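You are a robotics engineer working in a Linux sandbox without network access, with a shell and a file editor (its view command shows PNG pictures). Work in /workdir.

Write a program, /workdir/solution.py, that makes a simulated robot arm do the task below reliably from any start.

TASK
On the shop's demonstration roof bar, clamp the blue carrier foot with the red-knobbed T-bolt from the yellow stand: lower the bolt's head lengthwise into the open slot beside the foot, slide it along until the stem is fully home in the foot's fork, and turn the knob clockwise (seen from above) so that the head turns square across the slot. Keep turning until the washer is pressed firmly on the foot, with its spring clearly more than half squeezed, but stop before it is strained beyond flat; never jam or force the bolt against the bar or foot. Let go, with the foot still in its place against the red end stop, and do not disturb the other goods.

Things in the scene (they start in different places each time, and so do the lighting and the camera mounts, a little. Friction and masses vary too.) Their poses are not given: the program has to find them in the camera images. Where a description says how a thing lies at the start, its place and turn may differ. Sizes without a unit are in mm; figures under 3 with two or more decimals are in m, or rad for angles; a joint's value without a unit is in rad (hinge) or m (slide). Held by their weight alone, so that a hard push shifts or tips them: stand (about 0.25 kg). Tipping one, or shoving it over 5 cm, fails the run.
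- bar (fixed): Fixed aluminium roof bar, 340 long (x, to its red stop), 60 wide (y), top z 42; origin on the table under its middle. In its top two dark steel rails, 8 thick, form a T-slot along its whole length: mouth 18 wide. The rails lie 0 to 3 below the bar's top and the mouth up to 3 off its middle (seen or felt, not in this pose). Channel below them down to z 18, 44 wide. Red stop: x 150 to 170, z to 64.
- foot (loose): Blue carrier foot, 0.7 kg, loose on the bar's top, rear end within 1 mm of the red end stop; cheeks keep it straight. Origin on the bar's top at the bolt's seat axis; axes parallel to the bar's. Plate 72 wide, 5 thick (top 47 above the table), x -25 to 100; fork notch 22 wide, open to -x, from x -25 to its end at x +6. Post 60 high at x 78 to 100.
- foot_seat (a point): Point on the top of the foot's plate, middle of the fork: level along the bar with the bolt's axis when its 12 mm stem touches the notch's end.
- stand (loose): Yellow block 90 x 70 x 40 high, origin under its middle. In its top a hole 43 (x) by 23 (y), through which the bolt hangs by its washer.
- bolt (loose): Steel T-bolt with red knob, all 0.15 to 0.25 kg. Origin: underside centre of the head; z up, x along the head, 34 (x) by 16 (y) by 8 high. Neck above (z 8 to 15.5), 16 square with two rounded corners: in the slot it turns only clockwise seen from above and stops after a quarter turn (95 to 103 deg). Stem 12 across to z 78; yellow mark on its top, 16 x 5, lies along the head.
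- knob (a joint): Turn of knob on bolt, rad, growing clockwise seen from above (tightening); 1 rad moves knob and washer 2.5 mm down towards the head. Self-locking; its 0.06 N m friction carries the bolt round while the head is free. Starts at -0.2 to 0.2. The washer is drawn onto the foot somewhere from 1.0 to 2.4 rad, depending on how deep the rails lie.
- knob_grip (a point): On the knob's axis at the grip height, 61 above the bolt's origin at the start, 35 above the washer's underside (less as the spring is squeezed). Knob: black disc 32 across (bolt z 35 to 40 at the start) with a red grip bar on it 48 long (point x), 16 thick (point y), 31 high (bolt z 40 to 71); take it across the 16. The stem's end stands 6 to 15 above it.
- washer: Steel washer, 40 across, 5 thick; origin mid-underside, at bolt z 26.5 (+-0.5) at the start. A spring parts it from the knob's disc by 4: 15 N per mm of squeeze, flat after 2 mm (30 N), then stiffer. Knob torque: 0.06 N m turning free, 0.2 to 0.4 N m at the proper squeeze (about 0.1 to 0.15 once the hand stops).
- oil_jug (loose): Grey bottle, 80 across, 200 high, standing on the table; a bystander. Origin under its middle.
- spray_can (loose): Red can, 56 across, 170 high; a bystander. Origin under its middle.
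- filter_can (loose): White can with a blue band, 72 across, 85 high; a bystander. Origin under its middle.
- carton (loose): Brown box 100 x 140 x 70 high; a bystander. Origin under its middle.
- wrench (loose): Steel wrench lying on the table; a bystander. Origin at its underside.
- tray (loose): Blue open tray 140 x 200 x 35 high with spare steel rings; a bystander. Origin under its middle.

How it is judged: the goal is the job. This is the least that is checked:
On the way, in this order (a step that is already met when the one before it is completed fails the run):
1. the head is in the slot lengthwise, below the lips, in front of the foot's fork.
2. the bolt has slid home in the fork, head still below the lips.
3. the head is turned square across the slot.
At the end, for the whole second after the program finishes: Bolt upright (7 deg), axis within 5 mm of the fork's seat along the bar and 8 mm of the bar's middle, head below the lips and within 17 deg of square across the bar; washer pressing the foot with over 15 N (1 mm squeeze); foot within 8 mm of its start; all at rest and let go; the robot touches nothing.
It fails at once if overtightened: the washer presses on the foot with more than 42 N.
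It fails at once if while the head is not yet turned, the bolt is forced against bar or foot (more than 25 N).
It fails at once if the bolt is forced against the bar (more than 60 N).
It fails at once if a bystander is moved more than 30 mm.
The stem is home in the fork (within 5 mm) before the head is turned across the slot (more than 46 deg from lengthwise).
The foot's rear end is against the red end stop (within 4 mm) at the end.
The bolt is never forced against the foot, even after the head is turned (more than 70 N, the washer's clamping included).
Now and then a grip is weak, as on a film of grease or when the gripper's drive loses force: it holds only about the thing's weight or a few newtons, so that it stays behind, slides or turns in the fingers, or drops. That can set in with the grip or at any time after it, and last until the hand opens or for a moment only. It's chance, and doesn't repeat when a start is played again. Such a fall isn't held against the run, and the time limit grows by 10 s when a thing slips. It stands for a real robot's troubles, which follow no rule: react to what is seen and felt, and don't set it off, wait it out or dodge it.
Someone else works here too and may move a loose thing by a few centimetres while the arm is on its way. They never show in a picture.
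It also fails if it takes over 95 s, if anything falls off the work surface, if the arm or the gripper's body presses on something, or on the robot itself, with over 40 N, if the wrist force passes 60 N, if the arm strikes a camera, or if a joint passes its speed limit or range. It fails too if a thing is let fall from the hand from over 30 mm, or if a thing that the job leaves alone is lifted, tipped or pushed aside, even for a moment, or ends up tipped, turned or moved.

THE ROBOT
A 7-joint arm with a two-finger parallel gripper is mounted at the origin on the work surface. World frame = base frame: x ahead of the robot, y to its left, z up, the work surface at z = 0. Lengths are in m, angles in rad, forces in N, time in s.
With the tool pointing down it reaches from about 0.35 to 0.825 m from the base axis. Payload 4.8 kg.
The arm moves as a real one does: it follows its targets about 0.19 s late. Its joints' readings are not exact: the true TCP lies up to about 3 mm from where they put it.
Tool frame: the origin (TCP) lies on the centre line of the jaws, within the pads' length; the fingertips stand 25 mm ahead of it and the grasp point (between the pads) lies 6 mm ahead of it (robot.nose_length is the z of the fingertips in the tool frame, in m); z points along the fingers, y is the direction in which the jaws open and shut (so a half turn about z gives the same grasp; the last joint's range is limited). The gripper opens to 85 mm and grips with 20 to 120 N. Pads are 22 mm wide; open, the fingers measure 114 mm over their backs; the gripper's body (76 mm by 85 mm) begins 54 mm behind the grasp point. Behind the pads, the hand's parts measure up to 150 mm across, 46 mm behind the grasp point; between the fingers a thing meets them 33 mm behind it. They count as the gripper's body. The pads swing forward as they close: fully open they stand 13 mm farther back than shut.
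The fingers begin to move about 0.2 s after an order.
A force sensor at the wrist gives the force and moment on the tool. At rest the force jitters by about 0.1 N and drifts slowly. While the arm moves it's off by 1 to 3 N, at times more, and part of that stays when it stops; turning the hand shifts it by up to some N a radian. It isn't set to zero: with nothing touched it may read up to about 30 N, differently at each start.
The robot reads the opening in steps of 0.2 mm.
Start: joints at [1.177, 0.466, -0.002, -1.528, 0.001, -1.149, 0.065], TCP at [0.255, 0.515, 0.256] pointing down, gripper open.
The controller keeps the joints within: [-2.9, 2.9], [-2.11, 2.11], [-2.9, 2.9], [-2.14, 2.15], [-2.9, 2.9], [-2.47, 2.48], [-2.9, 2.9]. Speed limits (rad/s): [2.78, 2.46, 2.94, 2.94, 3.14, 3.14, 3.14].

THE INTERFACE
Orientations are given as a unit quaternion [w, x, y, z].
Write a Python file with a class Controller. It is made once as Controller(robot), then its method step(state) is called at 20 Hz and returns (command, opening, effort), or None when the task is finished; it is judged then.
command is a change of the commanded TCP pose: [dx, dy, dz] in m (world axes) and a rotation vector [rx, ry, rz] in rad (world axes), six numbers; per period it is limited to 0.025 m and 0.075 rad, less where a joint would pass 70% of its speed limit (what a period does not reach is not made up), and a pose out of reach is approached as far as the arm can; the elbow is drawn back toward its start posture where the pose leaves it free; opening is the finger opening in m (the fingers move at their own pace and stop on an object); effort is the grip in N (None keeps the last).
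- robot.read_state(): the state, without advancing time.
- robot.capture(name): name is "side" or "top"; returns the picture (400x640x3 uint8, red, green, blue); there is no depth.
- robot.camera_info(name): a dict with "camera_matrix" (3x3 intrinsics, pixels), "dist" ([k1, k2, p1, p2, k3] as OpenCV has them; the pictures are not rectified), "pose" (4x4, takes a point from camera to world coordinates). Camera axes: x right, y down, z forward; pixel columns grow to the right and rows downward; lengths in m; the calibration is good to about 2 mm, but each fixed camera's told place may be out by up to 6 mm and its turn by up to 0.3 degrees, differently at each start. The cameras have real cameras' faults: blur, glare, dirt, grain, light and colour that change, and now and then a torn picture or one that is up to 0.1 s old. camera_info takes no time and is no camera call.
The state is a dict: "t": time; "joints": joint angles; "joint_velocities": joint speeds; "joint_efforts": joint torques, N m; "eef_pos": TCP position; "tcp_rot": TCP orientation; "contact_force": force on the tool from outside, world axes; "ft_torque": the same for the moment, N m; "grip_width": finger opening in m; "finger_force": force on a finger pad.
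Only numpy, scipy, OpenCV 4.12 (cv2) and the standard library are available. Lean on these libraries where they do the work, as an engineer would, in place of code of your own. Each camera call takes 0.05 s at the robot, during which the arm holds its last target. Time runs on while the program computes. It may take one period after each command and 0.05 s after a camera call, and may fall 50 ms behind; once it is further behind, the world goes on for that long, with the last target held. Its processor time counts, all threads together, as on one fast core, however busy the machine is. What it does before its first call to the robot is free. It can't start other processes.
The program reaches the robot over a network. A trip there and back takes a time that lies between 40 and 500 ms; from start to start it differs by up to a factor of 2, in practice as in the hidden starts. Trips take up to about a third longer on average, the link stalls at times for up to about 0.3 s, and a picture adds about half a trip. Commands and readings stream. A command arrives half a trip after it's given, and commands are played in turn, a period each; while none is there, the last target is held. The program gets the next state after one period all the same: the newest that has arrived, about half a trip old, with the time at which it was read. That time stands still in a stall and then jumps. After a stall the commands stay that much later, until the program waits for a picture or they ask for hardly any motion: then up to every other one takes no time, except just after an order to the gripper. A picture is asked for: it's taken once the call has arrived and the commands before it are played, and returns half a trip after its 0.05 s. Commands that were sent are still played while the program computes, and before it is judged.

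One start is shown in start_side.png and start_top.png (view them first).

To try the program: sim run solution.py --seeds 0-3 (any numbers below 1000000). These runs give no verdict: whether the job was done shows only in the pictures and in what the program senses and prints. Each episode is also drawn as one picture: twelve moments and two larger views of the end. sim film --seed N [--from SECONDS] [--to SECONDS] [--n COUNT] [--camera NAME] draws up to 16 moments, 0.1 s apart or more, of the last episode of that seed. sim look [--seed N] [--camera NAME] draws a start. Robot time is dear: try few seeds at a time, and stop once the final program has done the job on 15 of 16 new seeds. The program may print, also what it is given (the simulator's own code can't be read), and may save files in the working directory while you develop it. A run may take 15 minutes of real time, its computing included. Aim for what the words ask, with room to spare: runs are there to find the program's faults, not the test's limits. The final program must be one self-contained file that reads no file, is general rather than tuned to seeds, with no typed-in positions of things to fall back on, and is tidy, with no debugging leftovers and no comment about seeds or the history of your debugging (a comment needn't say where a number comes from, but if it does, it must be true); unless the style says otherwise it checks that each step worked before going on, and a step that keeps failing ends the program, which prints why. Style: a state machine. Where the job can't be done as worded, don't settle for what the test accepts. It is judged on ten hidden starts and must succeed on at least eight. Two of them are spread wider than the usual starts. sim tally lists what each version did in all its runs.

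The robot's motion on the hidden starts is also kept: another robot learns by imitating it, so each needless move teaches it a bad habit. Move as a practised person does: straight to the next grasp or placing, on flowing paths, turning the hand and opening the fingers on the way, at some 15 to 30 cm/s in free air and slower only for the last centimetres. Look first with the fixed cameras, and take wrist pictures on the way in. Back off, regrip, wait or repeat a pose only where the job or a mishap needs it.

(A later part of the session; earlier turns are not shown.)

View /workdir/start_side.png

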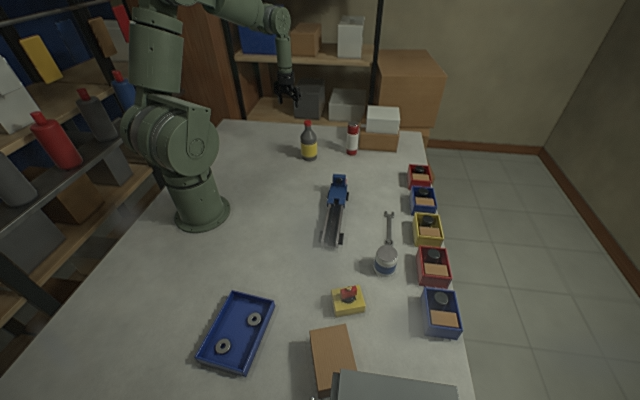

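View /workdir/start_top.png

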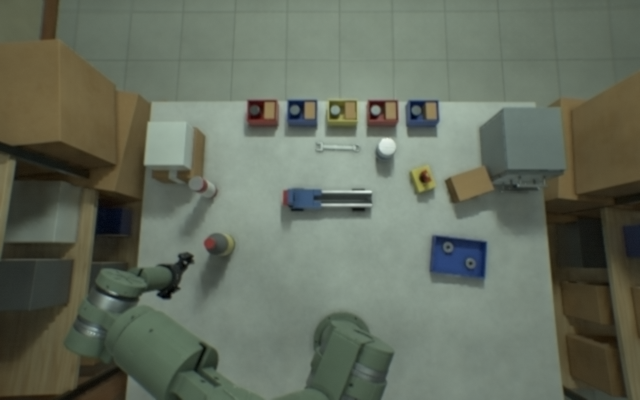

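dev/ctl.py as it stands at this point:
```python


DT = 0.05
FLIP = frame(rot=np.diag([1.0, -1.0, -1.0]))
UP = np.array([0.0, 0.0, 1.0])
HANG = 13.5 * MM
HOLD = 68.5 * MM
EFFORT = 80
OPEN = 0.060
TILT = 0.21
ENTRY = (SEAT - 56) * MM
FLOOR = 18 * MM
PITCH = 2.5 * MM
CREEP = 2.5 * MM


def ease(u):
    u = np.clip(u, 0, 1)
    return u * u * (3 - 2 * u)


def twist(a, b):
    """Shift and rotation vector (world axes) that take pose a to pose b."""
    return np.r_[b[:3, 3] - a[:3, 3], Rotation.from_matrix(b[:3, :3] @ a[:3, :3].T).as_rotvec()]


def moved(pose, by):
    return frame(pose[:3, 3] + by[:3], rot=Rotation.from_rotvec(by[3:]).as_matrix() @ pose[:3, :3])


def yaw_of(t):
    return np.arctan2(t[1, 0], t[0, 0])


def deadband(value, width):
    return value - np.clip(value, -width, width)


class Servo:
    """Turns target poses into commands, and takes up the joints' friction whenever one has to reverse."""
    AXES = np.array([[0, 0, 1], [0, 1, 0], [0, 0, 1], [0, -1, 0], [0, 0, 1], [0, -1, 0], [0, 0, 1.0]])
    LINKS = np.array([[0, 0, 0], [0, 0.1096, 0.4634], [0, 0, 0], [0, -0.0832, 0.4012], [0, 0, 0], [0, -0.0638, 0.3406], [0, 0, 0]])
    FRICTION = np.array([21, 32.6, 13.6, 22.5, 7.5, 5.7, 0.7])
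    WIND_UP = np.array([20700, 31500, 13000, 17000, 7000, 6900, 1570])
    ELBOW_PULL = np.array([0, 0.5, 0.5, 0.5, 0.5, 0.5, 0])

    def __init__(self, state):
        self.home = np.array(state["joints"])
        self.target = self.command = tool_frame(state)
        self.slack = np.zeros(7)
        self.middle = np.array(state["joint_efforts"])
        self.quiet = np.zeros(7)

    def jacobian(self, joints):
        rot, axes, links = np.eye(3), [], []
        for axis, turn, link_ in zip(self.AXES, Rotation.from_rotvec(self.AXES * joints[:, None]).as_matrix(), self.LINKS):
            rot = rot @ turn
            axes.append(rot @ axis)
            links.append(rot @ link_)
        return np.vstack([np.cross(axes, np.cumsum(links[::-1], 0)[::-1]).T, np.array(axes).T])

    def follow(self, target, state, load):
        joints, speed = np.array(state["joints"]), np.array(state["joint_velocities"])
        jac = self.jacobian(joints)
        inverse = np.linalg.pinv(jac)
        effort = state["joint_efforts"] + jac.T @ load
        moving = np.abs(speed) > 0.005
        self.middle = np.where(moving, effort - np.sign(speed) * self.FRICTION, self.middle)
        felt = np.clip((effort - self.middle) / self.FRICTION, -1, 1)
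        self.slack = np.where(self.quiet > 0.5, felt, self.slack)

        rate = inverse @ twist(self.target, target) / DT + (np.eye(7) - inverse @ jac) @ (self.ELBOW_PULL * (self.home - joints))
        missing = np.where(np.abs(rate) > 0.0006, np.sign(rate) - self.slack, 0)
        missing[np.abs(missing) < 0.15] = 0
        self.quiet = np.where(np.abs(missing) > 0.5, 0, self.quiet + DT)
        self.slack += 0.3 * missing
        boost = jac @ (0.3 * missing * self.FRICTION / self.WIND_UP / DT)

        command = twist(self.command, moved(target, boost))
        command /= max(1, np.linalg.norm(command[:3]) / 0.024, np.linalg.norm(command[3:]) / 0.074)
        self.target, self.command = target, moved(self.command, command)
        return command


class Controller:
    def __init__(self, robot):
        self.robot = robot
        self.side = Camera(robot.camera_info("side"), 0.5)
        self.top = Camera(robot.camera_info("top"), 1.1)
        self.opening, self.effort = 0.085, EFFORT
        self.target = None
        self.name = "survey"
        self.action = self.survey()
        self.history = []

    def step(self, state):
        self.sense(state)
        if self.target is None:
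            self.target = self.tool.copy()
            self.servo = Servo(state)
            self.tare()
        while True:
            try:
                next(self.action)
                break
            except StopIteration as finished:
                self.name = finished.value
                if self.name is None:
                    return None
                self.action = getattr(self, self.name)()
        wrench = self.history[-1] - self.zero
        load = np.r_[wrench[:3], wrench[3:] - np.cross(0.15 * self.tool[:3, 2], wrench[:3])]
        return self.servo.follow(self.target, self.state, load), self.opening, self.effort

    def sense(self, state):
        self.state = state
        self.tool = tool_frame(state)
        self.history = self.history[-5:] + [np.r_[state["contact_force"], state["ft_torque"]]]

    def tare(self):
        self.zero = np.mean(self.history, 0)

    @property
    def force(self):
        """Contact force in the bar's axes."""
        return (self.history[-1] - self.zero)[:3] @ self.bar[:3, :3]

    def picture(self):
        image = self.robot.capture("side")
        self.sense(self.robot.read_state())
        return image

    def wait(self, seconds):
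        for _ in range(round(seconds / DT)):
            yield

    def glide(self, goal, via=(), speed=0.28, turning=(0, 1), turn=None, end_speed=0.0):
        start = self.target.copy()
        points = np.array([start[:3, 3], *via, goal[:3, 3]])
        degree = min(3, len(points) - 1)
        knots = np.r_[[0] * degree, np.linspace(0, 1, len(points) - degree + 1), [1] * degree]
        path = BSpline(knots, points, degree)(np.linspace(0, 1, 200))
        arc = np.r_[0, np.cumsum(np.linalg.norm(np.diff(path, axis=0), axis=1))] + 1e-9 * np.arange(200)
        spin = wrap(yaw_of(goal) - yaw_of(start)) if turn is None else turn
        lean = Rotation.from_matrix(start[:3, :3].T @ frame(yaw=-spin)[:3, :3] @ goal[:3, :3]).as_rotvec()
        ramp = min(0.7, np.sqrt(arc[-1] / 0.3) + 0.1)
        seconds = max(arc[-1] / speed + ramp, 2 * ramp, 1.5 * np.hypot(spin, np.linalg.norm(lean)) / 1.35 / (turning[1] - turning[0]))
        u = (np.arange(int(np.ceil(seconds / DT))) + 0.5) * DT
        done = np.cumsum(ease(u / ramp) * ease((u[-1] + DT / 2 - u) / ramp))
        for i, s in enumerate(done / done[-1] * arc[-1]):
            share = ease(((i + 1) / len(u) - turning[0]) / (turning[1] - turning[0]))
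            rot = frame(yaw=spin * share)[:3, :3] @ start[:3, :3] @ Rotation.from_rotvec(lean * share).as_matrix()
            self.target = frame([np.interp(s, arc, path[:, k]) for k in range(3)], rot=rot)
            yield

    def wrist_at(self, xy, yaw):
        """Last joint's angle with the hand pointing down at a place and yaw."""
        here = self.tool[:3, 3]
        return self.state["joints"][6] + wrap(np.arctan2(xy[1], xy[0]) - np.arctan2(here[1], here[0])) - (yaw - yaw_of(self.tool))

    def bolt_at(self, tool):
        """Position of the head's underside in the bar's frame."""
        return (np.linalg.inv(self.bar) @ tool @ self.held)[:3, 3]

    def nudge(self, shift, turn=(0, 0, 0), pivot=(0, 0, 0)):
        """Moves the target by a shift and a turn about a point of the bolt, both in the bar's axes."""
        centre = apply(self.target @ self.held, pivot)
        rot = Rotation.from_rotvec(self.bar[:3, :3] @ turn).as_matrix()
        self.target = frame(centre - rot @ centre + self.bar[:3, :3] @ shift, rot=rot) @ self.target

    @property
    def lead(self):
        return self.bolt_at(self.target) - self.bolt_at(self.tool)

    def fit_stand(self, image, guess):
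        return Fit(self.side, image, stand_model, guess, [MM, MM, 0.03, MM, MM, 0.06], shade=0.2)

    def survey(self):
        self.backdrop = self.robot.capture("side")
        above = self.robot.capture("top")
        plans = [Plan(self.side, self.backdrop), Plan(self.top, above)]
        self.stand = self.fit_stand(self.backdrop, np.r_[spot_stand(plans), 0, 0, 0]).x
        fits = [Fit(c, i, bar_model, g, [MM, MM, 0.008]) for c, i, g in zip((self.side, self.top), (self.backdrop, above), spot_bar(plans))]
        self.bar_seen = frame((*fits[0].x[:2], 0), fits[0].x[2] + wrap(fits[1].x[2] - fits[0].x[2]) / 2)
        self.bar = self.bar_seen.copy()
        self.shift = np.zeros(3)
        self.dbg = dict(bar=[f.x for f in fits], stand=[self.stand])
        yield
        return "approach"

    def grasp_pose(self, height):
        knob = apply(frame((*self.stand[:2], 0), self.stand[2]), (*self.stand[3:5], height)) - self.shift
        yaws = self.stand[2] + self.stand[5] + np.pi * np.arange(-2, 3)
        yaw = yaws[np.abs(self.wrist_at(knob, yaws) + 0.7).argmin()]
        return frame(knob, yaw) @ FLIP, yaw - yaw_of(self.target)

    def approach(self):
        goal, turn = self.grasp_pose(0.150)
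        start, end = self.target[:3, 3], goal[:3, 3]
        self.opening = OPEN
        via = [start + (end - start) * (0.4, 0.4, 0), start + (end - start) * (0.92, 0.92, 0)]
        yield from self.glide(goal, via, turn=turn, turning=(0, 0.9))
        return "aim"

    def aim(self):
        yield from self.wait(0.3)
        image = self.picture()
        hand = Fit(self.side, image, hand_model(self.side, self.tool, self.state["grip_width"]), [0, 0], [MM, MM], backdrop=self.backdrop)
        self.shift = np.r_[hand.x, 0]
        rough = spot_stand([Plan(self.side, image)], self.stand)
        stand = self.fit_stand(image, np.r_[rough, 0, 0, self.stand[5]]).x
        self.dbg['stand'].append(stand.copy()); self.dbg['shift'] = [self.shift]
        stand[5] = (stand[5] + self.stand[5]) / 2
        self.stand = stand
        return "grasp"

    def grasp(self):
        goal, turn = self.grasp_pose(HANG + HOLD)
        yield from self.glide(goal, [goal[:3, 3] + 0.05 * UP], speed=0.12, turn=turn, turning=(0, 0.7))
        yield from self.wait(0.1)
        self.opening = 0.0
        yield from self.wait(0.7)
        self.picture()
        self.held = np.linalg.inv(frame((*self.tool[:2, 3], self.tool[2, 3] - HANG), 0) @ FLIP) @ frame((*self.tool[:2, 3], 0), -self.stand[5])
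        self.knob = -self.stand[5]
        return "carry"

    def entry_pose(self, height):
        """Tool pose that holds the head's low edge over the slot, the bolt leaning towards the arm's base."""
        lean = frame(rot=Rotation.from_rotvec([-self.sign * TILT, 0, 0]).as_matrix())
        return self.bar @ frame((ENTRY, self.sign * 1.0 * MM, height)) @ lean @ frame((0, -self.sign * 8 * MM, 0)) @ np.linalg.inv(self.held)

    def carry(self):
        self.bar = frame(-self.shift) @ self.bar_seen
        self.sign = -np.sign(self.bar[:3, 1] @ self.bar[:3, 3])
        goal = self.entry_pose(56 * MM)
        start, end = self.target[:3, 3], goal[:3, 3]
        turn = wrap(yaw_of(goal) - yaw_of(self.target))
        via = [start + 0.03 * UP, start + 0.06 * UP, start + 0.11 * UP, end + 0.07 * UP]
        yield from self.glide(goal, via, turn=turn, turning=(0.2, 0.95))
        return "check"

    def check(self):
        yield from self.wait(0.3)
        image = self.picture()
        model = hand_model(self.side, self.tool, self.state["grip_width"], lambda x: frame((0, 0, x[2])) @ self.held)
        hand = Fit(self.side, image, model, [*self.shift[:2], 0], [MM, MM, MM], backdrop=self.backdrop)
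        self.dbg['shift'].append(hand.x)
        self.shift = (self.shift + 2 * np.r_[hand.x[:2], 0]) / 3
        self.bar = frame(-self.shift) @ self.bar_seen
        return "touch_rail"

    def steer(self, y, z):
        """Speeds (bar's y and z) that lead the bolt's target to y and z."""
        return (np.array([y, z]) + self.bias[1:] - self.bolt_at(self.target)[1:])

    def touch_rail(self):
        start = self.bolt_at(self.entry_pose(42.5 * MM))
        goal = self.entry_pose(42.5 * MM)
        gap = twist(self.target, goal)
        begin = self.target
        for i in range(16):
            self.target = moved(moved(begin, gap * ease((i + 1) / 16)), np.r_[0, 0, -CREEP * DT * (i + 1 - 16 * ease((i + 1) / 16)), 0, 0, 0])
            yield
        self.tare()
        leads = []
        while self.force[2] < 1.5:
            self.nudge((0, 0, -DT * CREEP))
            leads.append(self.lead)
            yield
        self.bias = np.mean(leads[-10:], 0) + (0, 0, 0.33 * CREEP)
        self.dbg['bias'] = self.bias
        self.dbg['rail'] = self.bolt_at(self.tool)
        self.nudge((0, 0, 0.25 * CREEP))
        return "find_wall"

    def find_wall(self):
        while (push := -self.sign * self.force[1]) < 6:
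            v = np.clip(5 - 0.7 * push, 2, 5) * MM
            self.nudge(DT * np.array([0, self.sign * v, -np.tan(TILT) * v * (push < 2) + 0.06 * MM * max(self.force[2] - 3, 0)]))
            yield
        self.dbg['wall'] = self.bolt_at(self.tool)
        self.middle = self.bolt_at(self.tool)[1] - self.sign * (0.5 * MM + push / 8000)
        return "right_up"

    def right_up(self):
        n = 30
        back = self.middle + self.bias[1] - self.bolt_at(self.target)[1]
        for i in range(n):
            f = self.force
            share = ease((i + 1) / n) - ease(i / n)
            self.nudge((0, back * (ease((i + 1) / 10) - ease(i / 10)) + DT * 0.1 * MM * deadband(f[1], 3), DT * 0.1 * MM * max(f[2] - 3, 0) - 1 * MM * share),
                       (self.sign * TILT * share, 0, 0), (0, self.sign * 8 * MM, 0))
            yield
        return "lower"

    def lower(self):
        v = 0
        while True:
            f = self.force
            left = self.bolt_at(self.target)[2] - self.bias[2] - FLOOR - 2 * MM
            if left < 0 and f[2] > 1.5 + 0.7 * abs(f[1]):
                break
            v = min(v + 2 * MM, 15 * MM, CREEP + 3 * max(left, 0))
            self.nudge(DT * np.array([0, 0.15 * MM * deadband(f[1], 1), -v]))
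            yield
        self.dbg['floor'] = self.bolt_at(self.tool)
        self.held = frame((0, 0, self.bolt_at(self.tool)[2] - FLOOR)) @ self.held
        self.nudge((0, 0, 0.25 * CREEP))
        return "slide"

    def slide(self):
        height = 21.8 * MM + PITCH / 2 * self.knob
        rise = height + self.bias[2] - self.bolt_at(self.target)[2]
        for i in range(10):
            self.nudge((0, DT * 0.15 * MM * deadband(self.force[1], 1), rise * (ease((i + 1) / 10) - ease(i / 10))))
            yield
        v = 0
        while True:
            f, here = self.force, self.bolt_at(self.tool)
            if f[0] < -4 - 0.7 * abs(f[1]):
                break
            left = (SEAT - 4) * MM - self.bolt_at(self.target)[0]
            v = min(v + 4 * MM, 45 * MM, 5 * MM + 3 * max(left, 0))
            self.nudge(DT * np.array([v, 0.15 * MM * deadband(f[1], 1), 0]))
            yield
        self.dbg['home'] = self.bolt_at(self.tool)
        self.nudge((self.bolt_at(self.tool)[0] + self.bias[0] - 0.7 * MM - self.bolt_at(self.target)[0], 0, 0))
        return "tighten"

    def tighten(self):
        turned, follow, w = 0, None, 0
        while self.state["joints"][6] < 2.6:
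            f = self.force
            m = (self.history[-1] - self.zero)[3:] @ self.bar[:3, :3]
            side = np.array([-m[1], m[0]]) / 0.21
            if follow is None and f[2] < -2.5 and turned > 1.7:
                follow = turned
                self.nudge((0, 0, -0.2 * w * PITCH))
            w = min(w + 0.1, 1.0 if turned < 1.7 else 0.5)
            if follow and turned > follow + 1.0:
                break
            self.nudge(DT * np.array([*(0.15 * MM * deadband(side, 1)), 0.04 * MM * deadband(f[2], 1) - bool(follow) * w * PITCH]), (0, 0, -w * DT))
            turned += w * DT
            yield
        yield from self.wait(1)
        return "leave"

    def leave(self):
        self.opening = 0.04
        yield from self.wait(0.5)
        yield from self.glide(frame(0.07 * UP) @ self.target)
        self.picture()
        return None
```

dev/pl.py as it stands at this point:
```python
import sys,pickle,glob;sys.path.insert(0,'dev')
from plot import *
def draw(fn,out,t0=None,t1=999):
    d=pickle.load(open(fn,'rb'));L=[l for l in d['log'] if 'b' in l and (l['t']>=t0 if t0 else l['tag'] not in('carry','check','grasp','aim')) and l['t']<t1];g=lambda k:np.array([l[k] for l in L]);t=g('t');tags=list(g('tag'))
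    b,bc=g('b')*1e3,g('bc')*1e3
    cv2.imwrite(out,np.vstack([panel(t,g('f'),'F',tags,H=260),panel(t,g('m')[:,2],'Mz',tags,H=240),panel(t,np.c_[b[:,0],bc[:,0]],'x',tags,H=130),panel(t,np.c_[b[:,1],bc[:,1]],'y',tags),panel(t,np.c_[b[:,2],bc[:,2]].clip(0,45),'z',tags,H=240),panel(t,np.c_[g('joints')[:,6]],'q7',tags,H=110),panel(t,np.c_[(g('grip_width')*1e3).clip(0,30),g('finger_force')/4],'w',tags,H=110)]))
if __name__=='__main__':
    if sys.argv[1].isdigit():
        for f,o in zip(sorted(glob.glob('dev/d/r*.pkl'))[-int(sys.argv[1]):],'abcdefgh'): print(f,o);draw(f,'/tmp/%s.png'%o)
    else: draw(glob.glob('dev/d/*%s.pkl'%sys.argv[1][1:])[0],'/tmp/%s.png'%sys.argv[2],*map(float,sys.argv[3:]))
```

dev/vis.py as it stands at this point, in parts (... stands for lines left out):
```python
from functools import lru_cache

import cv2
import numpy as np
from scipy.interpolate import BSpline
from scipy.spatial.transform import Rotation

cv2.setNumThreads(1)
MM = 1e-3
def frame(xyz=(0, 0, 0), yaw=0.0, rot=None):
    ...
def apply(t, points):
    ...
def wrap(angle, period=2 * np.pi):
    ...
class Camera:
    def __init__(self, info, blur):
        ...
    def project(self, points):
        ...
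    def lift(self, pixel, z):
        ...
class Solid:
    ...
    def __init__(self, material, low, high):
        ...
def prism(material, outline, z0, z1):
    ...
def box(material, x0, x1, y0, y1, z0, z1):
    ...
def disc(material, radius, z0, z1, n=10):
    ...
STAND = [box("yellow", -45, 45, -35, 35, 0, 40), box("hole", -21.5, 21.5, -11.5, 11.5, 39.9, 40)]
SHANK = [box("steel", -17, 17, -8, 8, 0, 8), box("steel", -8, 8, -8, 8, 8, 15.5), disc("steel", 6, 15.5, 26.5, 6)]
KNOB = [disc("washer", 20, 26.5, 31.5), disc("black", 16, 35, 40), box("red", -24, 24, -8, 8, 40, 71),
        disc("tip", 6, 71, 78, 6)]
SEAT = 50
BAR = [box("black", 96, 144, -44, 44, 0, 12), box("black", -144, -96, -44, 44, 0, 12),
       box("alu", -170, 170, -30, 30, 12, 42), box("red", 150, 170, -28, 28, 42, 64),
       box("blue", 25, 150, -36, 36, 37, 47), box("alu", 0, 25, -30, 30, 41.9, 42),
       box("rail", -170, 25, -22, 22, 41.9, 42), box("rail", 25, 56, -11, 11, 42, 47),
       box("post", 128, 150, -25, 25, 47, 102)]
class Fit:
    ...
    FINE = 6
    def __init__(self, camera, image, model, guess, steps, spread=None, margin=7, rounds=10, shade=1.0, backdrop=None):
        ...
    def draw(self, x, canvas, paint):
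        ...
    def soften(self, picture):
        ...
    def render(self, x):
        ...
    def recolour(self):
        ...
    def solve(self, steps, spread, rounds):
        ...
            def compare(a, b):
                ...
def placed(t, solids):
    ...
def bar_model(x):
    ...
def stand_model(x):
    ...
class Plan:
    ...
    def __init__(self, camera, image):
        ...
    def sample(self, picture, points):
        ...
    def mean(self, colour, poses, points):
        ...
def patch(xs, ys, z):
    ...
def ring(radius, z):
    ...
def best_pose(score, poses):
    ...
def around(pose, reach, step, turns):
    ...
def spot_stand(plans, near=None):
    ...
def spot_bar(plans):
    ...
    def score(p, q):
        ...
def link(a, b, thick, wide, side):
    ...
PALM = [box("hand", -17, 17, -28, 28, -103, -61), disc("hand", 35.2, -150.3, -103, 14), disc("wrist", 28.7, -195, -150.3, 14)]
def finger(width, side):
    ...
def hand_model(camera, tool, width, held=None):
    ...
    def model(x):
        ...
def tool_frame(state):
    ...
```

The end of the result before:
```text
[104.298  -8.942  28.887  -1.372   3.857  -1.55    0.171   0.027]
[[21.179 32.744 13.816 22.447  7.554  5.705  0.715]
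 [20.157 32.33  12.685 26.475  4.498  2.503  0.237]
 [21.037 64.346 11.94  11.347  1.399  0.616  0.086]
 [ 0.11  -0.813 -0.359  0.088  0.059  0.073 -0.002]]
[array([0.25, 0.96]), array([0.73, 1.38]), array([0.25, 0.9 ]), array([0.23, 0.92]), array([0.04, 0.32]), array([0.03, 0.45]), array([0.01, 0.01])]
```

```bash
cd /workdir; cat > dev/mysim.py <<'E'
"""Offline stand-in: identified joint servos + a simple slot. Runs the controller from touch_rail on."""
import sys,pickle,importlib.util,numpy as np
from scipy.spatial.transform import Rotation
from multiprocessing import Pool
src=open('dev/vis.py').read()+open('dev/ctl.py').read()
C={};exec(compile(src,'ctl','exec'),C);frame=C['frame'];twist=C['twist'];moved=C['moved']
AX=C['Servo'].AXES;LK=C['Servo'].LINKS
MO=np.zeros((7,3));MO[1,2]=104.3;MO[2,1]=-8.94;MO[3]=-1.55,0,28.9;MO[4,1]=-1.37;MO[5,2]=3.86
def fk(q):
    R=np.eye(3);A=[];Ls=[];M=[]
    for a,t,l,m in zip(AX,Rotation.from_rotvec(AX*q[:,None]).as_matrix(),LK,MO):R=R@t;A.append(R@a);Ls.append(R@l);M.append(R@m)
    P=np.cumsum(Ls[::-1],0)[::-1];A=np.array(A)
    return frame(P[0]+(0,0,.347),rot=R@np.diag([-1,-1,1])),np.vstack([np.cross(A,P).T,A.T]),(np.cross([0,0,1],A)*np.cumsum(M[::-1],0)[::-1]).sum(1)
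Q0=np.array([1.1774,.4662,-.0015,-1.5282,.0009,-1.1487,.0646]);PULL=np.array([0,.5,.5,.5,.5,.5,0])
FC=np.array([21.2,32.7,13.8,22.4,7.55,5.7,.715]);VI=np.array([20,32,12.7,26,4.5,2.5,.24]);IN=np.array([21,55,12,11.3,1.4,.62,.086])
B=np.array([20700,31500,13000,17000,7000,6900,1570])/6.3;KV=np.array([441,600,260,190,48,26,5.]);KP=6.3
def ik(q,T,pull=.05):
    _,J,_=fk(q);q=q+pull*(np.eye(7)-np.linalg.pinv(J)@J)@(PULL*(Q0-q))
    for _ in range(2):F,J,_=fk(q);q=q+np.linalg.pinv(J)@twist(F,T)
    return q
class Rob:
    nose_length=.025
    def camera_info(s,n):return dict(camera_matrix=np.eye(3),dist=np.zeros(5),pose=np.eye(4))
def run(seed):
    rng=np.random.default_rng(seed);U=rng.uniform
    c=C['Controller'](Rob());c.dbg={}
    c.bar=frame((U(.48,.69),U(0,.21),0),U(1.2,1.85));c.sign=-np.sign(c.bar[:3,1]@c.bar[:3,3]);c.knob=0.
    c.held=np.linalg.inv(frame((0,0,.0685))@C['FLIP']);true=frame((U(-1,1)*1e-3,0,U(-.7,.7)*1e-3))@c.held;Bi=np.linalg.inv(c.bar)
    yc=U(-4,4)*1e-3;d=U(0,3)*1e-3;zr=.042-d;xs=.05+U(-3,4)*1e-3;mu=U(.3,.6);rtt=U(.06,.14);mur=U(.004,.012);k0=U(-.2,.2);stop=U(1.66,1.8);c.knob=k0+rng.normal()*.04
    T=c.entry_pose(.056);q=np.array([.2,.5,.1,-1.8,-.1,-.6,-1.2])
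    for i in range(14):q=ik(q,T)
    qc=q.copy();qp=q.copy();v=np.zeros(7);I=FC*np.array([1,1,-1,1,1,1,-1])*U(.7,1,7);tau=I+fk(q)[2];cmdT=T.copy()
    off=np.array([0,.8,0,-1.3,0,2,0])*1e-3*.5;fb=B*U(.9,1.1,7);fc=FC*U(.97,1.03,7)
    hist=[];queue=[];t=0;dt=.0025;F=np.zeros(3);Mz=0;ft=np.zeros(3);inside=False;bprev=None;play_t=-1;log=[];stall=-1;res=dict(peak=0,zmax=0,zmin=99,peak2=0);cmdT=fk(q)[0]
    K=np.array([5e3,8e3,45e3]);k=k0;head=0;Fw=0;grip=True;openat=None;yaw0=None;width=.0148;drift=rng.normal(size=6)*np.array([1,1,.1,.05,.05,.025]);rel=0;nextstep=0;tag='';Fw_max=0
    for n in range(int(50/dt)):
        t=n*dt
        if n%8==0:Tl,J,G=fk(q);ql=q.copy();bl=Bi@Tl@true;lever=(Tl@true)[:3,3]-Tl[:3,3];Jb=c.bar[:3,:3].T@(J[:3]+np.cross(J[3:].T,lever).T);roll=np.arcsin(-bl[2,1]*c.sign) if tag not in('tighten','regrip','leave') else 0
        b=bl[:3,3]+Jb@(q-ql);y=(b[1]-yc)*c.sign;N=np.zeros(3)
        hy=np.arctan2(bl[1,0],bl[0,0])+J[5]@(q-ql)
        if yaw0 is None:yaw0=hy
        dturn=-C['wrap'](hy-yaw0);yaw0=hy;Mz=0;dk=0
        Ly=y+.008*np.cos(roll);Lz=b[2]-.008*np.sin(roll);back=y-.008*np.cos(roll)
        if b[2]+.008*np.sin(roll)<zr-.0002 and back>-.009:inside=True
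        if not inside:N[2]+=K[2]*max(0,zr-(Lz+min(Ly+.009,.016)*np.tan(roll))) if back<-.009 else 0
        else:N[1]+=K[1]*max(0,-.009-back)*c.sign
        if Lz<zr:N[1]-=K[1]*max(0,Ly+min(zr-Lz,.015)*np.tan(roll)-.009)*c.sign
        N[0]-=K[0]*max(0,b[0]-xs);Nw=0
        if grip and tag in('tighten','regrip','leave') and dturn>0:
            if head<stop:head+=dturn
            else:k+=dturn;dk=1
        hz=b[2]+.0025*(k-k0);wz=b[2]+.0265-.0025*k0
        if head>.5:
            Fr=K[2]*max(0,hz+.008-(zr-.008));Fw=15e3*max(0,.047-wz);N[2]+=Fw-Fr;Nw=Fw
            Mz=dk*(.06+.0025*Fr+mur*Fw) if dturn>1e-5 else .06+.0025*Fr
        else:
            N[2]+=K[2]*max(0,.018-b[2])
            if b[0]>.005:N[2]+=12e3*max(0,.047-wz)
        if bprev is not None:
            nn=N/(np.linalg.norm(N)+1e-9);ft-=K*(b-bprev);ft-=nn*(ft@nn);lim=mu*(np.linalg.norm(N)+Nw*.5);ft*=min(1,lim/(np.linalg.norm(ft)+1e-9))
        bprev=b;F=(N+ft)*grip;Mz*=grip;key='peak' if head<.8 else 'peak2';
        if np.linalg.norm(F)>res[key]:res[key]=np.linalg.norm(F);res[key+'at']=tag
        if tag=='slide' and b[0]>0.003:res['zmax']=max(res['zmax'],b[2]*1e3);res['zmin']=min(res['zmin'],wz*1e3-26.5)
        if queue and t>=queue[0][0] and t>=play_t+.05-1e-6:
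            _,cm,op=queue.pop(0)
            if queue and queue[0][0]<t-.03 and np.abs(cm).max()<3e-4: cm=cm+queue.pop(0)[1]
            play_t=t;cmdT=moved(cmdT,cm);qp=qc;qc=ik(qc,cmdT)
            if (op>.02)==grip and openat is None:openat=t+.25
        if openat and t>openat:grip=not grip;openat=None
        ref=qp+(qc-qp)*min(1,(t-play_t)/.05);ve=KP*(ref-q)-v;I+=fb*ve*dt;tau=I+KV*ve
        net=tau+Jb.T@F-VI*v;stuck=(v==0)&(np.abs(net)<1.2*fc);sg=np.where(v==0,np.sign(net),np.sign(v))
        vn=v+dt*(net-sg*fc*(1+.2*np.exp(-(v/.002)**2)))/(IN+KV*dt);v=np.where(stuck|(vn*sg<0),0,vn);q=q+v*dt
        if n%4==0:hist.append((t,q,v,tau+G,c.bar[:3,:3]@F,Mz,grip))
        if n%20==0:
            if t>stall and rng.random()<.006:stall=t+U(.1,.3);stall0=t
            ts=(stall0 if t<stall else t)-rtt/2*U(.9,1.4);h=[x for x in hist[-80:] if x[0]<=ts];h=h[-1] if h else hist[0]
            Tm=fk(h[1]+off)[0];ang=h[1][6]+1.2
            w=np.r_[h[4],np.cross(.215*Tm[:3,2],h[4])+(0,0,h[5])]+rng.normal(size=6)*[.2,.2,.2,.006,.006,.005]+drift*(np.sin(ang/1.5)*1.5)
            st=dict(t=h[0],joints=h[1]+off,joint_velocities=h[2]+rng.normal(size=7)*.001,joint_efforts=h[3],eef_pos=Tm[:3,3],tcp_rot=Rotation.from_matrix(Tm[:3,:3]).as_quat(scalar_first=True),contact_force=w[:3],ft_torque=w[3:],grip_width=.0148 if h[6] else .06,finger_force=80.*h[6])
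            if n==0:
                c.sense(st);c.target=T.copy();c.servo=C['Servo'](st);c.servo.home=Q0;c.servo.target=c.servo.command=T.copy();c.tare();c.opening=0;c.name='touch_rail';c.width=.0148
                def first():
                    yield from c.wait(.5);return 'touch_rail'
                c.action=first()
            out=c.step(st);tag=c.name
            if out is None or tag in STOP:break
            queue.append((max(t+rtt/2*U(.9,1.4)+.03,stall),out[0],out[1]))
            log.append(dict(st,t=t,tag=tag,b=c.bolt_at(c.tool),bc=c.bolt_at(c.target),f=c.force,m=(c.history[-1]-c.zero)[3:]))
    res.update(t=t,end=tag,x=(b[0]-xs)*1e3,sq=(.0025*k-(.0055-d))*1e3,log=log)
    return res
STOP=sys.argv[2].split(',') if len(sys.argv)>2 else ['leave']
if __name__=='__main__':
    a,b=map(int,sys.argv[1].split('-'))
    with Pool(4) as p:R=p.map(run,range(a,b+1))
    for i,r in zip(range(a,b+1),R):
        pickle.dump(dict(log=r.pop('log')),open('dev/d/m%d.pkl'%i,'wb'))
        if b-a<16 or r['peak']>18 or r['zmax']>23 or r['zmin']<20.5:print(i,{k:round(float(v),1) if not isinstance(v,str) else v for k,v in r.items()})
    for k in('peak','peak2','zmax','zmin','t','x','sq'):print(k,np.percentile([r[k] for r in R],[0,10,50,90,100]).round(2))
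E
sed -i "s#glob.glob('dev/d/\*%s.pkl'%sys.argv\[1\]\[1:\])\[0\]#glob.glob('dev/d/%s*%s.pkl'%(sys.argv[1][0],sys.argv[1][1:]) if sys.argv[1][0]=='r' else 'dev/d/%s.pkl'%sys.argv[1])[0]#" dev/pl.py
export OMP_NUM_THREADS=1
cp dev/ctl.py /tmp/keep.py
sed -i 's/boost = jac @ (0.3/boost = jac @ (0.0/' dev/ctl.py; time python3 dev/mysim.py 0-11 tighten;python3 dev/pl.py m0 a; cp /tmp/keep.py dev/ctl.py;  python3 dev/mysim.py 0-11 tighten
```

View /tmp/a.png

```text
0 {'peak': 46.3, 'zmax': 24.6, 'zmin': 21.6, 'peak2': 0.0, 'peakat': 'right_up', 't': 13.2, 'end': 'tighten', 'x': 1.5, 'sq': -4.2}
1 {'peak': 22.0, 'zmax': 25.4, 'zmin': 21.5, 'peak2': 0.0, 'peakat': 'lower', 't': 13.1, 'end': 'tighten', 'x': 1.2, 'sq': -3.0}
2 {'peak': 28.7, 'zmax': 22.0, 'zmin': 21.0, 'peak2': 0.0, 'peakat': 'right_up', 't': 13.0, 'end': 'tighten', 'x': 1.3, 'sq': -5.3}
3 {'peak': 32.2, 'zmax': 21.9, 'zmin': 21.2, 'peak2': 0.0, 'peakat': 'right_up', 't': 13.3, 'end': 'tighten', 'x': 1.2, 'sq': -4.0}
4 {'peak': 37.9, 'zmax': 22.5, 'zmin': 21.0, 'peak2': 0.0, 'peakat': 'lower', 't': 12.6, 'end': 'tighten', 'x': 1.1, 'sq': -3.1}
5 {'peak': 31.9, 'zmax': 24.8, 'zmin': 21.5, 'peak2': 0.0, 'peakat': 'right_up', 't': 12.7, 'end': 'tighten', 'x': 1.4, 'sq': -4.5}
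6 {'peak': 38.9, 'zmax': 24.5, 'zmin': 20.6, 'peak2': 0.0, 'peakat': 'lower', 't': 12.2, 'end': 'tighten', 'x': 1.2, 'sq': -3.1}
7 {'peak': 30.6, 'zmax': 23.8, 'zmin': 20.8, 'peak2': 0.0, 'peakat': 'right_up', 't': 14.5, 'end': 'tighten', 'x': 1.3, 'sq': -5.7}
8 {'peak': 25.4, 'zmax': 24.9, 'zmin': 21.7, 'peak2': 0.0, 'peakat': 'right_up', 't': 12.7, 'end': 'tighten', 'x': 1.3, 'sq': -4.4}
9 {'peak': 52.6, 'zmax': 23.5, 'zmin': 21.3, 'peak2': 0.0, 'peakat': 'lower', 't': 13.2, 'end': 'tighten', 'x': 1.4, 'sq': -3.4}
10 {'peak': 39.0, 'zmax': 22.1, 'zmin': 21.2, 'peak2': 0.0, 'peakat': 'right_up', 't': 13.6, 'end': 'tighten', 'x': 1.2, 'sq': -3.6}
11 {'peak': 30.1, 'zmax': 23.2, 'zmin': 21.1, 'peak2': 0.0, 'peakat': 'right_up', 't': 13.5, 'end': 'tighten', 'x': 1.3, 'sq': -5.3}
peak [21.96 25.75 32.04 45.56 52.55]
peak2 [0. 0. 0. 0. 0.]
zmax [21.89 22.03 23.67 24.9  25.36]
zmin [20.64 20.78 21.23 21.59 21.69]
t [12.15 12.6  13.12 13.54 14.5 ]
x [1.13 1.16 1.29 1.43 1.48]
sq [-5.71 -5.29 -4.11 -3.12 -2.98]
0 {'peak': 17.6, 'zmax': 21.6, 'zmin': 21.4, 'peak2': 0.0, 'peakat': 'right_up', 't': 14.9, 'end': 'tighten', 'x': 1.2, 'sq': -4.2}
1 {'peak': 14.7, 'zmax': 21.8, 'zmin': 21.3, 'peak2': 0.0, 'peakat': 'right_up', 't': 13.7, 'end': 'tighten', 'x': 1.1, 'sq': -3.0}
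2 {'peak': 20.1, 'zmax': 21.8, 'zmin': 21.4, 'peak2': 0.0, 'peakat': 'find_wall', 't': 13.1, 'end': 'tighten', 'x': 1.1, 'sq': -5.3}
3 {'peak': 24.3, 'zmax': 22.1, 'zmin': 21.0, 'peak2': 0.0, 'peakat': 'lower', 't': 12.7, 'end': 'tighten', 'x': 1.5, 'sq': -4.0}
4 {'peak': 496.2, 'zmax': 34.7, 'zmin': 12.9, 'peak2': 0.0, 'peakat': 'slide', 't': 11.8, 'end': 'tighten', 'x': 2.2, 'sq': -3.1}
5 {'peak': 17.9, 'zmax': 21.6, 'zmin': 21.4, 'peak2': 0.0, 'peakat': 'right_up', 't': 13.6, 'end': 'tighten', 'x': 1.1, 'sq': -4.5}
6 {'peak': 593.7, 'zmax': 32.4, 'zmin': 16.0, 'peak2': 0.0, 'peakat': 'slide', 't': 11.3, 'end': 'tighten', 'x': 1.9, 'sq': -3.1}
7 {'peak': 23.9, 'zmax': 22.2, 'zmin': 21.1, 'peak2': 0.0, 'peakat': 'right_up', 't': 14.5, 'end': 'tighten', 'x': 1.2, 'sq': -5.7}
8 {'peak': 17.3, 'zmax': 21.9, 'zmin': 21.7, 'peak2': 0.0, 'peakat': 'right_up', 't': 12.4, 'end': 'tighten', 'x': 1.3, 'sq': -4.4}
9 {'peak': 17.9, 'zmax': 22.1, 'zmin': 21.4, 'peak2': 0.0, 'peakat': 'slide', 't': 15.0, 'end': 'tighten', 'x': 1.1, 'sq': -3.4}
10 {'peak': 20.7, 'zmax': 21.4, 'zmin': 21.2, 'peak2': 0.0, 'peakat': 'lower', 't': 13.5, 'end': 'tighten', 'x': 1.2, 'sq': -3.6}
11 {'peak': 18.2, 'zmax': 21.5, 'zmin': 21.0, 'peak2': 0.0, 'peakat': 'right_up', 't': 13.6, 'end': 'tighten', 'x': 1.0, 'sq': -5.3}
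peak [ 14.75  17.33  19.13 449.02 593.68]
peak2 [0. 0. 0. 0. 0.]
zmax [21.42 21.55 21.86 31.41 34.65]
zmin [12.94 16.47 21.24 21.42 21.68]
t [11.3  11.82 13.52 14.86 15.  ]
x [1.04 1.08 1.23 1.87 2.22]
sq [-5.71 -5.29 -4.11 -3.12 -2.98]

real	0m4.896s
user	0m15.306s
sys	0m0.197s
```

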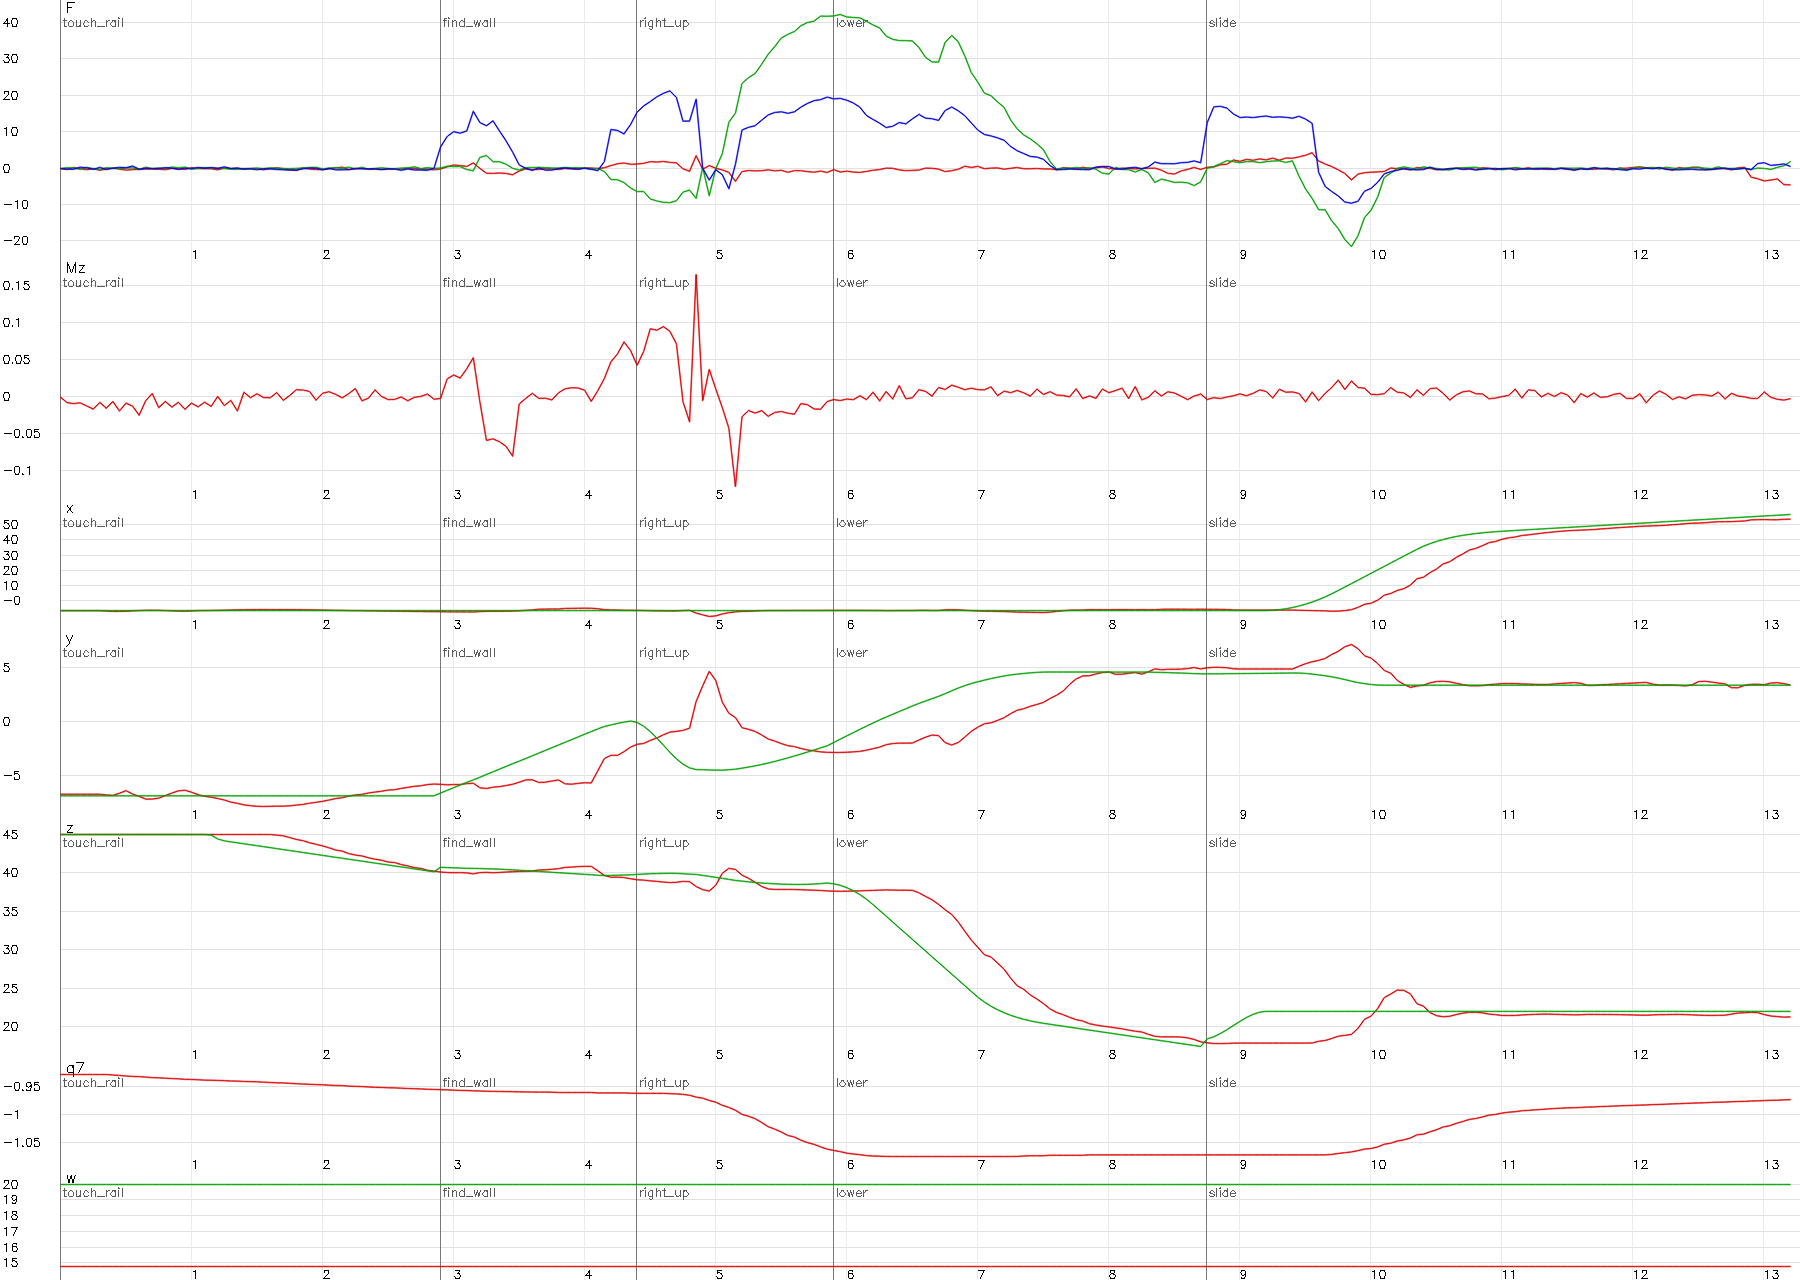

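```bash
cd /workdir; python3 - <<'E'
s=open('dev/ctl.py').read()
a=s.index('class Servo');b=s.index('class Controller')
s=s[:a]+'''import os,json
P=dict(gain=1.0,frac=0.3,lag=0.4,dead=0.0006,gate=0.5,thr=0.3,ine=1.0,back=0.25,vw=5,ramp=1,n=30,gy=.15,gz=.1,vl=15,creep=2.5,pre=0,sink=1,off=.5,dbz=3,kz=.06,push=6,tilt=.21,ff=0)
P.update(json.loads(os.environ.get('P','{}')));CREEP=P['creep']*MM;TILT=P['tilt']
class Servo:
    """Turns target poses into commands, and takes up the joints' friction whenever one has to reverse."""
    AXES = np.array([[0, 0, 1], [0, 1, 0], [0, 0, 1], [0, -1, 0], [0, 0, 1], [0, -1, 0], [0, 0, 1.0]])
    LINKS = np.array([[0, 0, 0], [0, 0.1096, 0.4634], [0, 0, 0], [0, -0.0832, 0.4012], [0, 0, 0], [0, -0.0638, 0.3406], [0, 0, 0]])
    WEIGHTS = np.array([[0, 0, 0], [0, 0, 104.3], [0, -8.94, 0], [-1.55, 0, 28.9], [0, -1.37, 0], [0, 0, 3.86], [0, 0, 0]])
    FRICTION = np.array([21.2, 32.7, 13.8, 22.4, 7.55, 5.7, 0.7])
    DAMPING = np.array([20, 32, 12.7, 26, 4.5, 2.5, 0.24])
    INERTIA = np.array([21, 55, 12, 11.3, 1.4, 0.6, 0.09])
    WIND_UP = np.array([20700, 31500, 13000, 17000, 7000, 6900, 1570])
    ELBOW_PULL = np.array([0, 0.5, 0.5, 0.5, 0.5, 0.5, 0])

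    def __init__(self, state):
        self.home = np.array(state["joints"])
        self.target = self.command = tool_frame(state)
        self.slack, self.quiet, self.rate, self.drive = np.zeros((4, 7))

    def statics(self, joints):
        """Jacobian at the TCP, and the torques that carry the arm's weight."""
        turns = Rotation.from_rotvec(self.AXES * joints[:, None]).as_matrix()
        rots = np.array(list(accumulate(turns, np.matmul)))
        axes, links, weights = (np.einsum("nij,nj->ni", rots, v) for v in (self.AXES, self.LINKS, self.WEIGHTS))
        reach, weights = (np.cumsum(v[::-1], 0)[::-1] for v in (links, weights))
        return np.vstack([np.cross(axes, reach).T, axes.T]), (np.cross(UP, axes) * weights).sum(1)

    def follow(self, target, state, load):
        joints, speed = np.array(state["joints"]), np.array(state["joint_velocities"])
        jac, weight = self.statics(joints)
        inverse = np.linalg.pinv(jac)
        felt = np.clip((state["joint_efforts"] - weight + jac.T @ load) / self.FRICTION, -1, 1)
        felt = np.where(np.abs(speed) > 0.005, np.sign(speed), felt)
        stale = (self.quiet > P['gate']) & (np.abs(felt - self.slack) > P['thr'])
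        self.slack = np.where(stale, felt, self.slack)

        asked = inverse @ twist(self.target, target) / DT + (np.eye(7) - inverse @ jac) @ (self.ELBOW_PULL * (self.home - joints))
        speeding = 0.27 * (asked - self.rate) / DT
        self.rate += speeding * DT
        way = self.rate + P['lag'] * (asked - self.rate)
        missing = np.where(np.abs(way) > P['dead'], np.sign(way) - self.slack, 0)
        self.quiet = np.where(np.abs(missing) > 0.2, 0, self.quiet + DT)
        self.slack += P['frac'] * missing
        drive = P['frac'] * (np.clip(P['ine'] * (self.INERTIA * speeding + self.DAMPING * self.rate), -self.FRICTION, self.FRICTION) - self.drive)
        self.drive += drive
        boost = jac @ ((P['gain'] * P['frac'] * missing * self.FRICTION + drive) / self.WIND_UP / DT)

        command = twist(self.command, moved(target, boost))
        command /= max(1, np.linalg.norm(command[:3]) / 0.024, np.linalg.norm(command[3:]) / 0.074)
        self.target, self.command = target, moved(self.command, command)
        return command


'''+s[b:]
s=s.replace("0.25 * CREEP","P['back'] * CREEP").replace("np.clip(5 - 0.7 * push, 2, 5)","np.clip(P['vw'] - 0.7 * push, 2, P['vw'])").replace("-np.tan(TILT) * v * (push < 2) + 0.06 * MM * max(self.force[2] - 3, 0)","-P['ramp']*np.tan(TILT) * v * (push < 2) + P['kz'] * MM * max(self.force[2] - P['dbz'], 0)")
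s=s.replace("while (push := -self.sign * self.force[1]) < 6:","while (push := -self.sign * self.force[1]) - 0.5 * max(self.force[2], 0) < P['push']:").replace("(0.5 * MM + push","(P['off'] * MM + push")
s=s.replace("n = 30","n = P['n']").replace("for i in range(n):\n            f = self.force\n            share = ease((i + 1) / n) - ease(i / n)","for i in range(n+P['pre']):\n            f = self.force\n            share = ease((i + 1-P['pre']) / n) - ease((i-P['pre']) / n)").replace("DT * 0.1 * MM * max(f[2] - 3, 0) - 1 * MM * share","DT * P['gz'] * MM * max(f[2] - 3, 0) - P['sink'] * MM * share").replace("0.15 * MM","P['gy'] * MM").replace("15 * MM, CREEP","P['vl'] * MM, CREEP")
s=s.replace("return u * u * (3 - 2 * u)","return u ** 3 * (10 - 15 * u + 6 * u * u)")
open('dev/ctl.py','w').write(s)
s=open('dev/vis.py').read().replace("import lru_cache\n","import lru_cache\nfrom itertools import accumulate\n");open('dev/vis.py','w').write(s)
s=open('dev/mysim.py').read()
s=s.replace("if b-a<16 or","if len(sys.argv)>3:continue\n        if b-a<16 or")
s=s.replace("    for k in('peak','peak2'","    if len(sys.argv)>3:\n        import collections,os;print(os.environ.get('P'),'peak',np.percentile([r['peak'] for r in R],[50,90,100]).round(1),'z',round(min(r['zmin'] for r in R),1),round(max(r['zmax'] for r in R),1),'t %.1f'%np.median([r['t'] for r in R]),dict(collections.Counter(r['peakat'] for r in R if r['peak']>np.percentile([r['peak'] for r in R],70))));sys.exit()\n    for k in('peak','peak2'")
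open('dev/mysim.py','w').write(s)
E
export OMP_NUM_THREADS=1
for p in '{}' '{"ine":0}' '{"gain":0.8}' '{"gain":1.15}' '{"lag":0}' '{"lag":1}' '{"gate":99}' '{"frac":0.22}' '{"frac":0.4}' '{"dead":0.0002}' '{"dead":0.0015}' '{"pre":6}' '{"back":0.45}' '{"creep":1.8}' '{"gy":0.05}' '{"gy":0.3}' '{"ramp":0.5}' '{"tilt":0.15}' '{"n":40}'; do P=$p python3 dev/mysim.py 0-39 tighten q; done
```

```text
{} peak [17.6 23.7 27.6] z 20.6 22.5 t 13.9 {'right_up': 3, 'find_wall': 3, 'slide': 6}
{"ine":0} peak [17.5 21.4 26.8] z 20.6 22.2 t 13.8 {'right_up': 5, 'find_wall': 2, 'slide': 5}
{"gain":0.8} peak [18.8 23.5 27. ] z 20.7 23.2 t 13.8 {'slide': 7, 'find_wall': 4, 'right_up': 1}
{"gain":1.15} peak [16.9 21.6 26.7] z 20.0 22.1 t 13.9 {'slide': 6, 'right_up': 4, 'find_wall': 2}
{"lag":0} peak [18.3 24.4 29.1] z 20.3 22.2 t 13.9 {'right_up': 3, 'slide': 3, 'find_wall': 6}
{"lag":1} peak [16.7 21.9 26.8] z 20.4 22.7 t 13.9 {'slide': 5, 'right_up': 5, 'find_wall': 2}
{"gate":99} peak [17.  22.8 26.9] z 20.6 22.4 t 13.9 {'right_up': 3, 'slide': 6, 'find_wall': 3}
{"frac":0.22} peak [17.7 22.4 26.9] z 20.6 22.6 t 14.0 {'slide': 5, 'right_up': 2, 'find_wall': 5}
{"frac":0.4} peak [17.7 22.8 26.8] z 20.5 22.4 t 13.9 {'right_up': 4, 'find_wall': 6, 'slide': 2}
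{"dead":0.0002} peak [17.8 20.  26.8] z 20.6 22.7 t 13.9 {'right_up': 6, 'find_wall': 2, 'slide': 4}
{"dead":0.0015} peak [17.2 19.9 26.8] z 20.5 22.5 t 13.9 {'find_wall': 4, 'right_up': 5, 'slide': 3}
{"pre":6} peak [16.6 22.9 27.6] z 20.6 22.1 t 14.2 {'right_up': 3, 'find_wall': 3, 'slide': 6}
{"back":0.45} peak [17.2 21.  26.8] z 20.5 22.3 t 13.7 {'slide': 5, 'right_up': 6, 'find_wall': 1}
{"creep":1.8} peak [18.  20.7 26. ] z 20.3 22.4 t 15.1 {'right_up': 6, 'slide': 6}
{"gy":0.05} peak [17.6 23.5 27.6] z 20.5 22.4 t 13.9 {'slide': 6, 'right_up': 3, 'find_wall': 3}
{"gy":0.3} peak [18.  23.6 27.6] z 20.6 22.7 t 13.9 {'right_up': 2, 'slide': 7, 'find_wall': 3}
{"ramp":0.5} peak [16.5 21.7 26.8] z 20.7 22.5 t 13.7 {'find_wall': 2, 'slide': 9, 'right_up': 1}
{"tilt":0.15} peak [18.  21.4 25.4] z 20.3 22.3 t 13.9 {'find_wall': 4, 'slide': 7, 'right_up': 1}
{"n":40} peak [17.7 23.6 27.6] z 19.1 22.4 t 14.5 {'slide': 7, 'right_up': 2, 'find_wall': 3}
```

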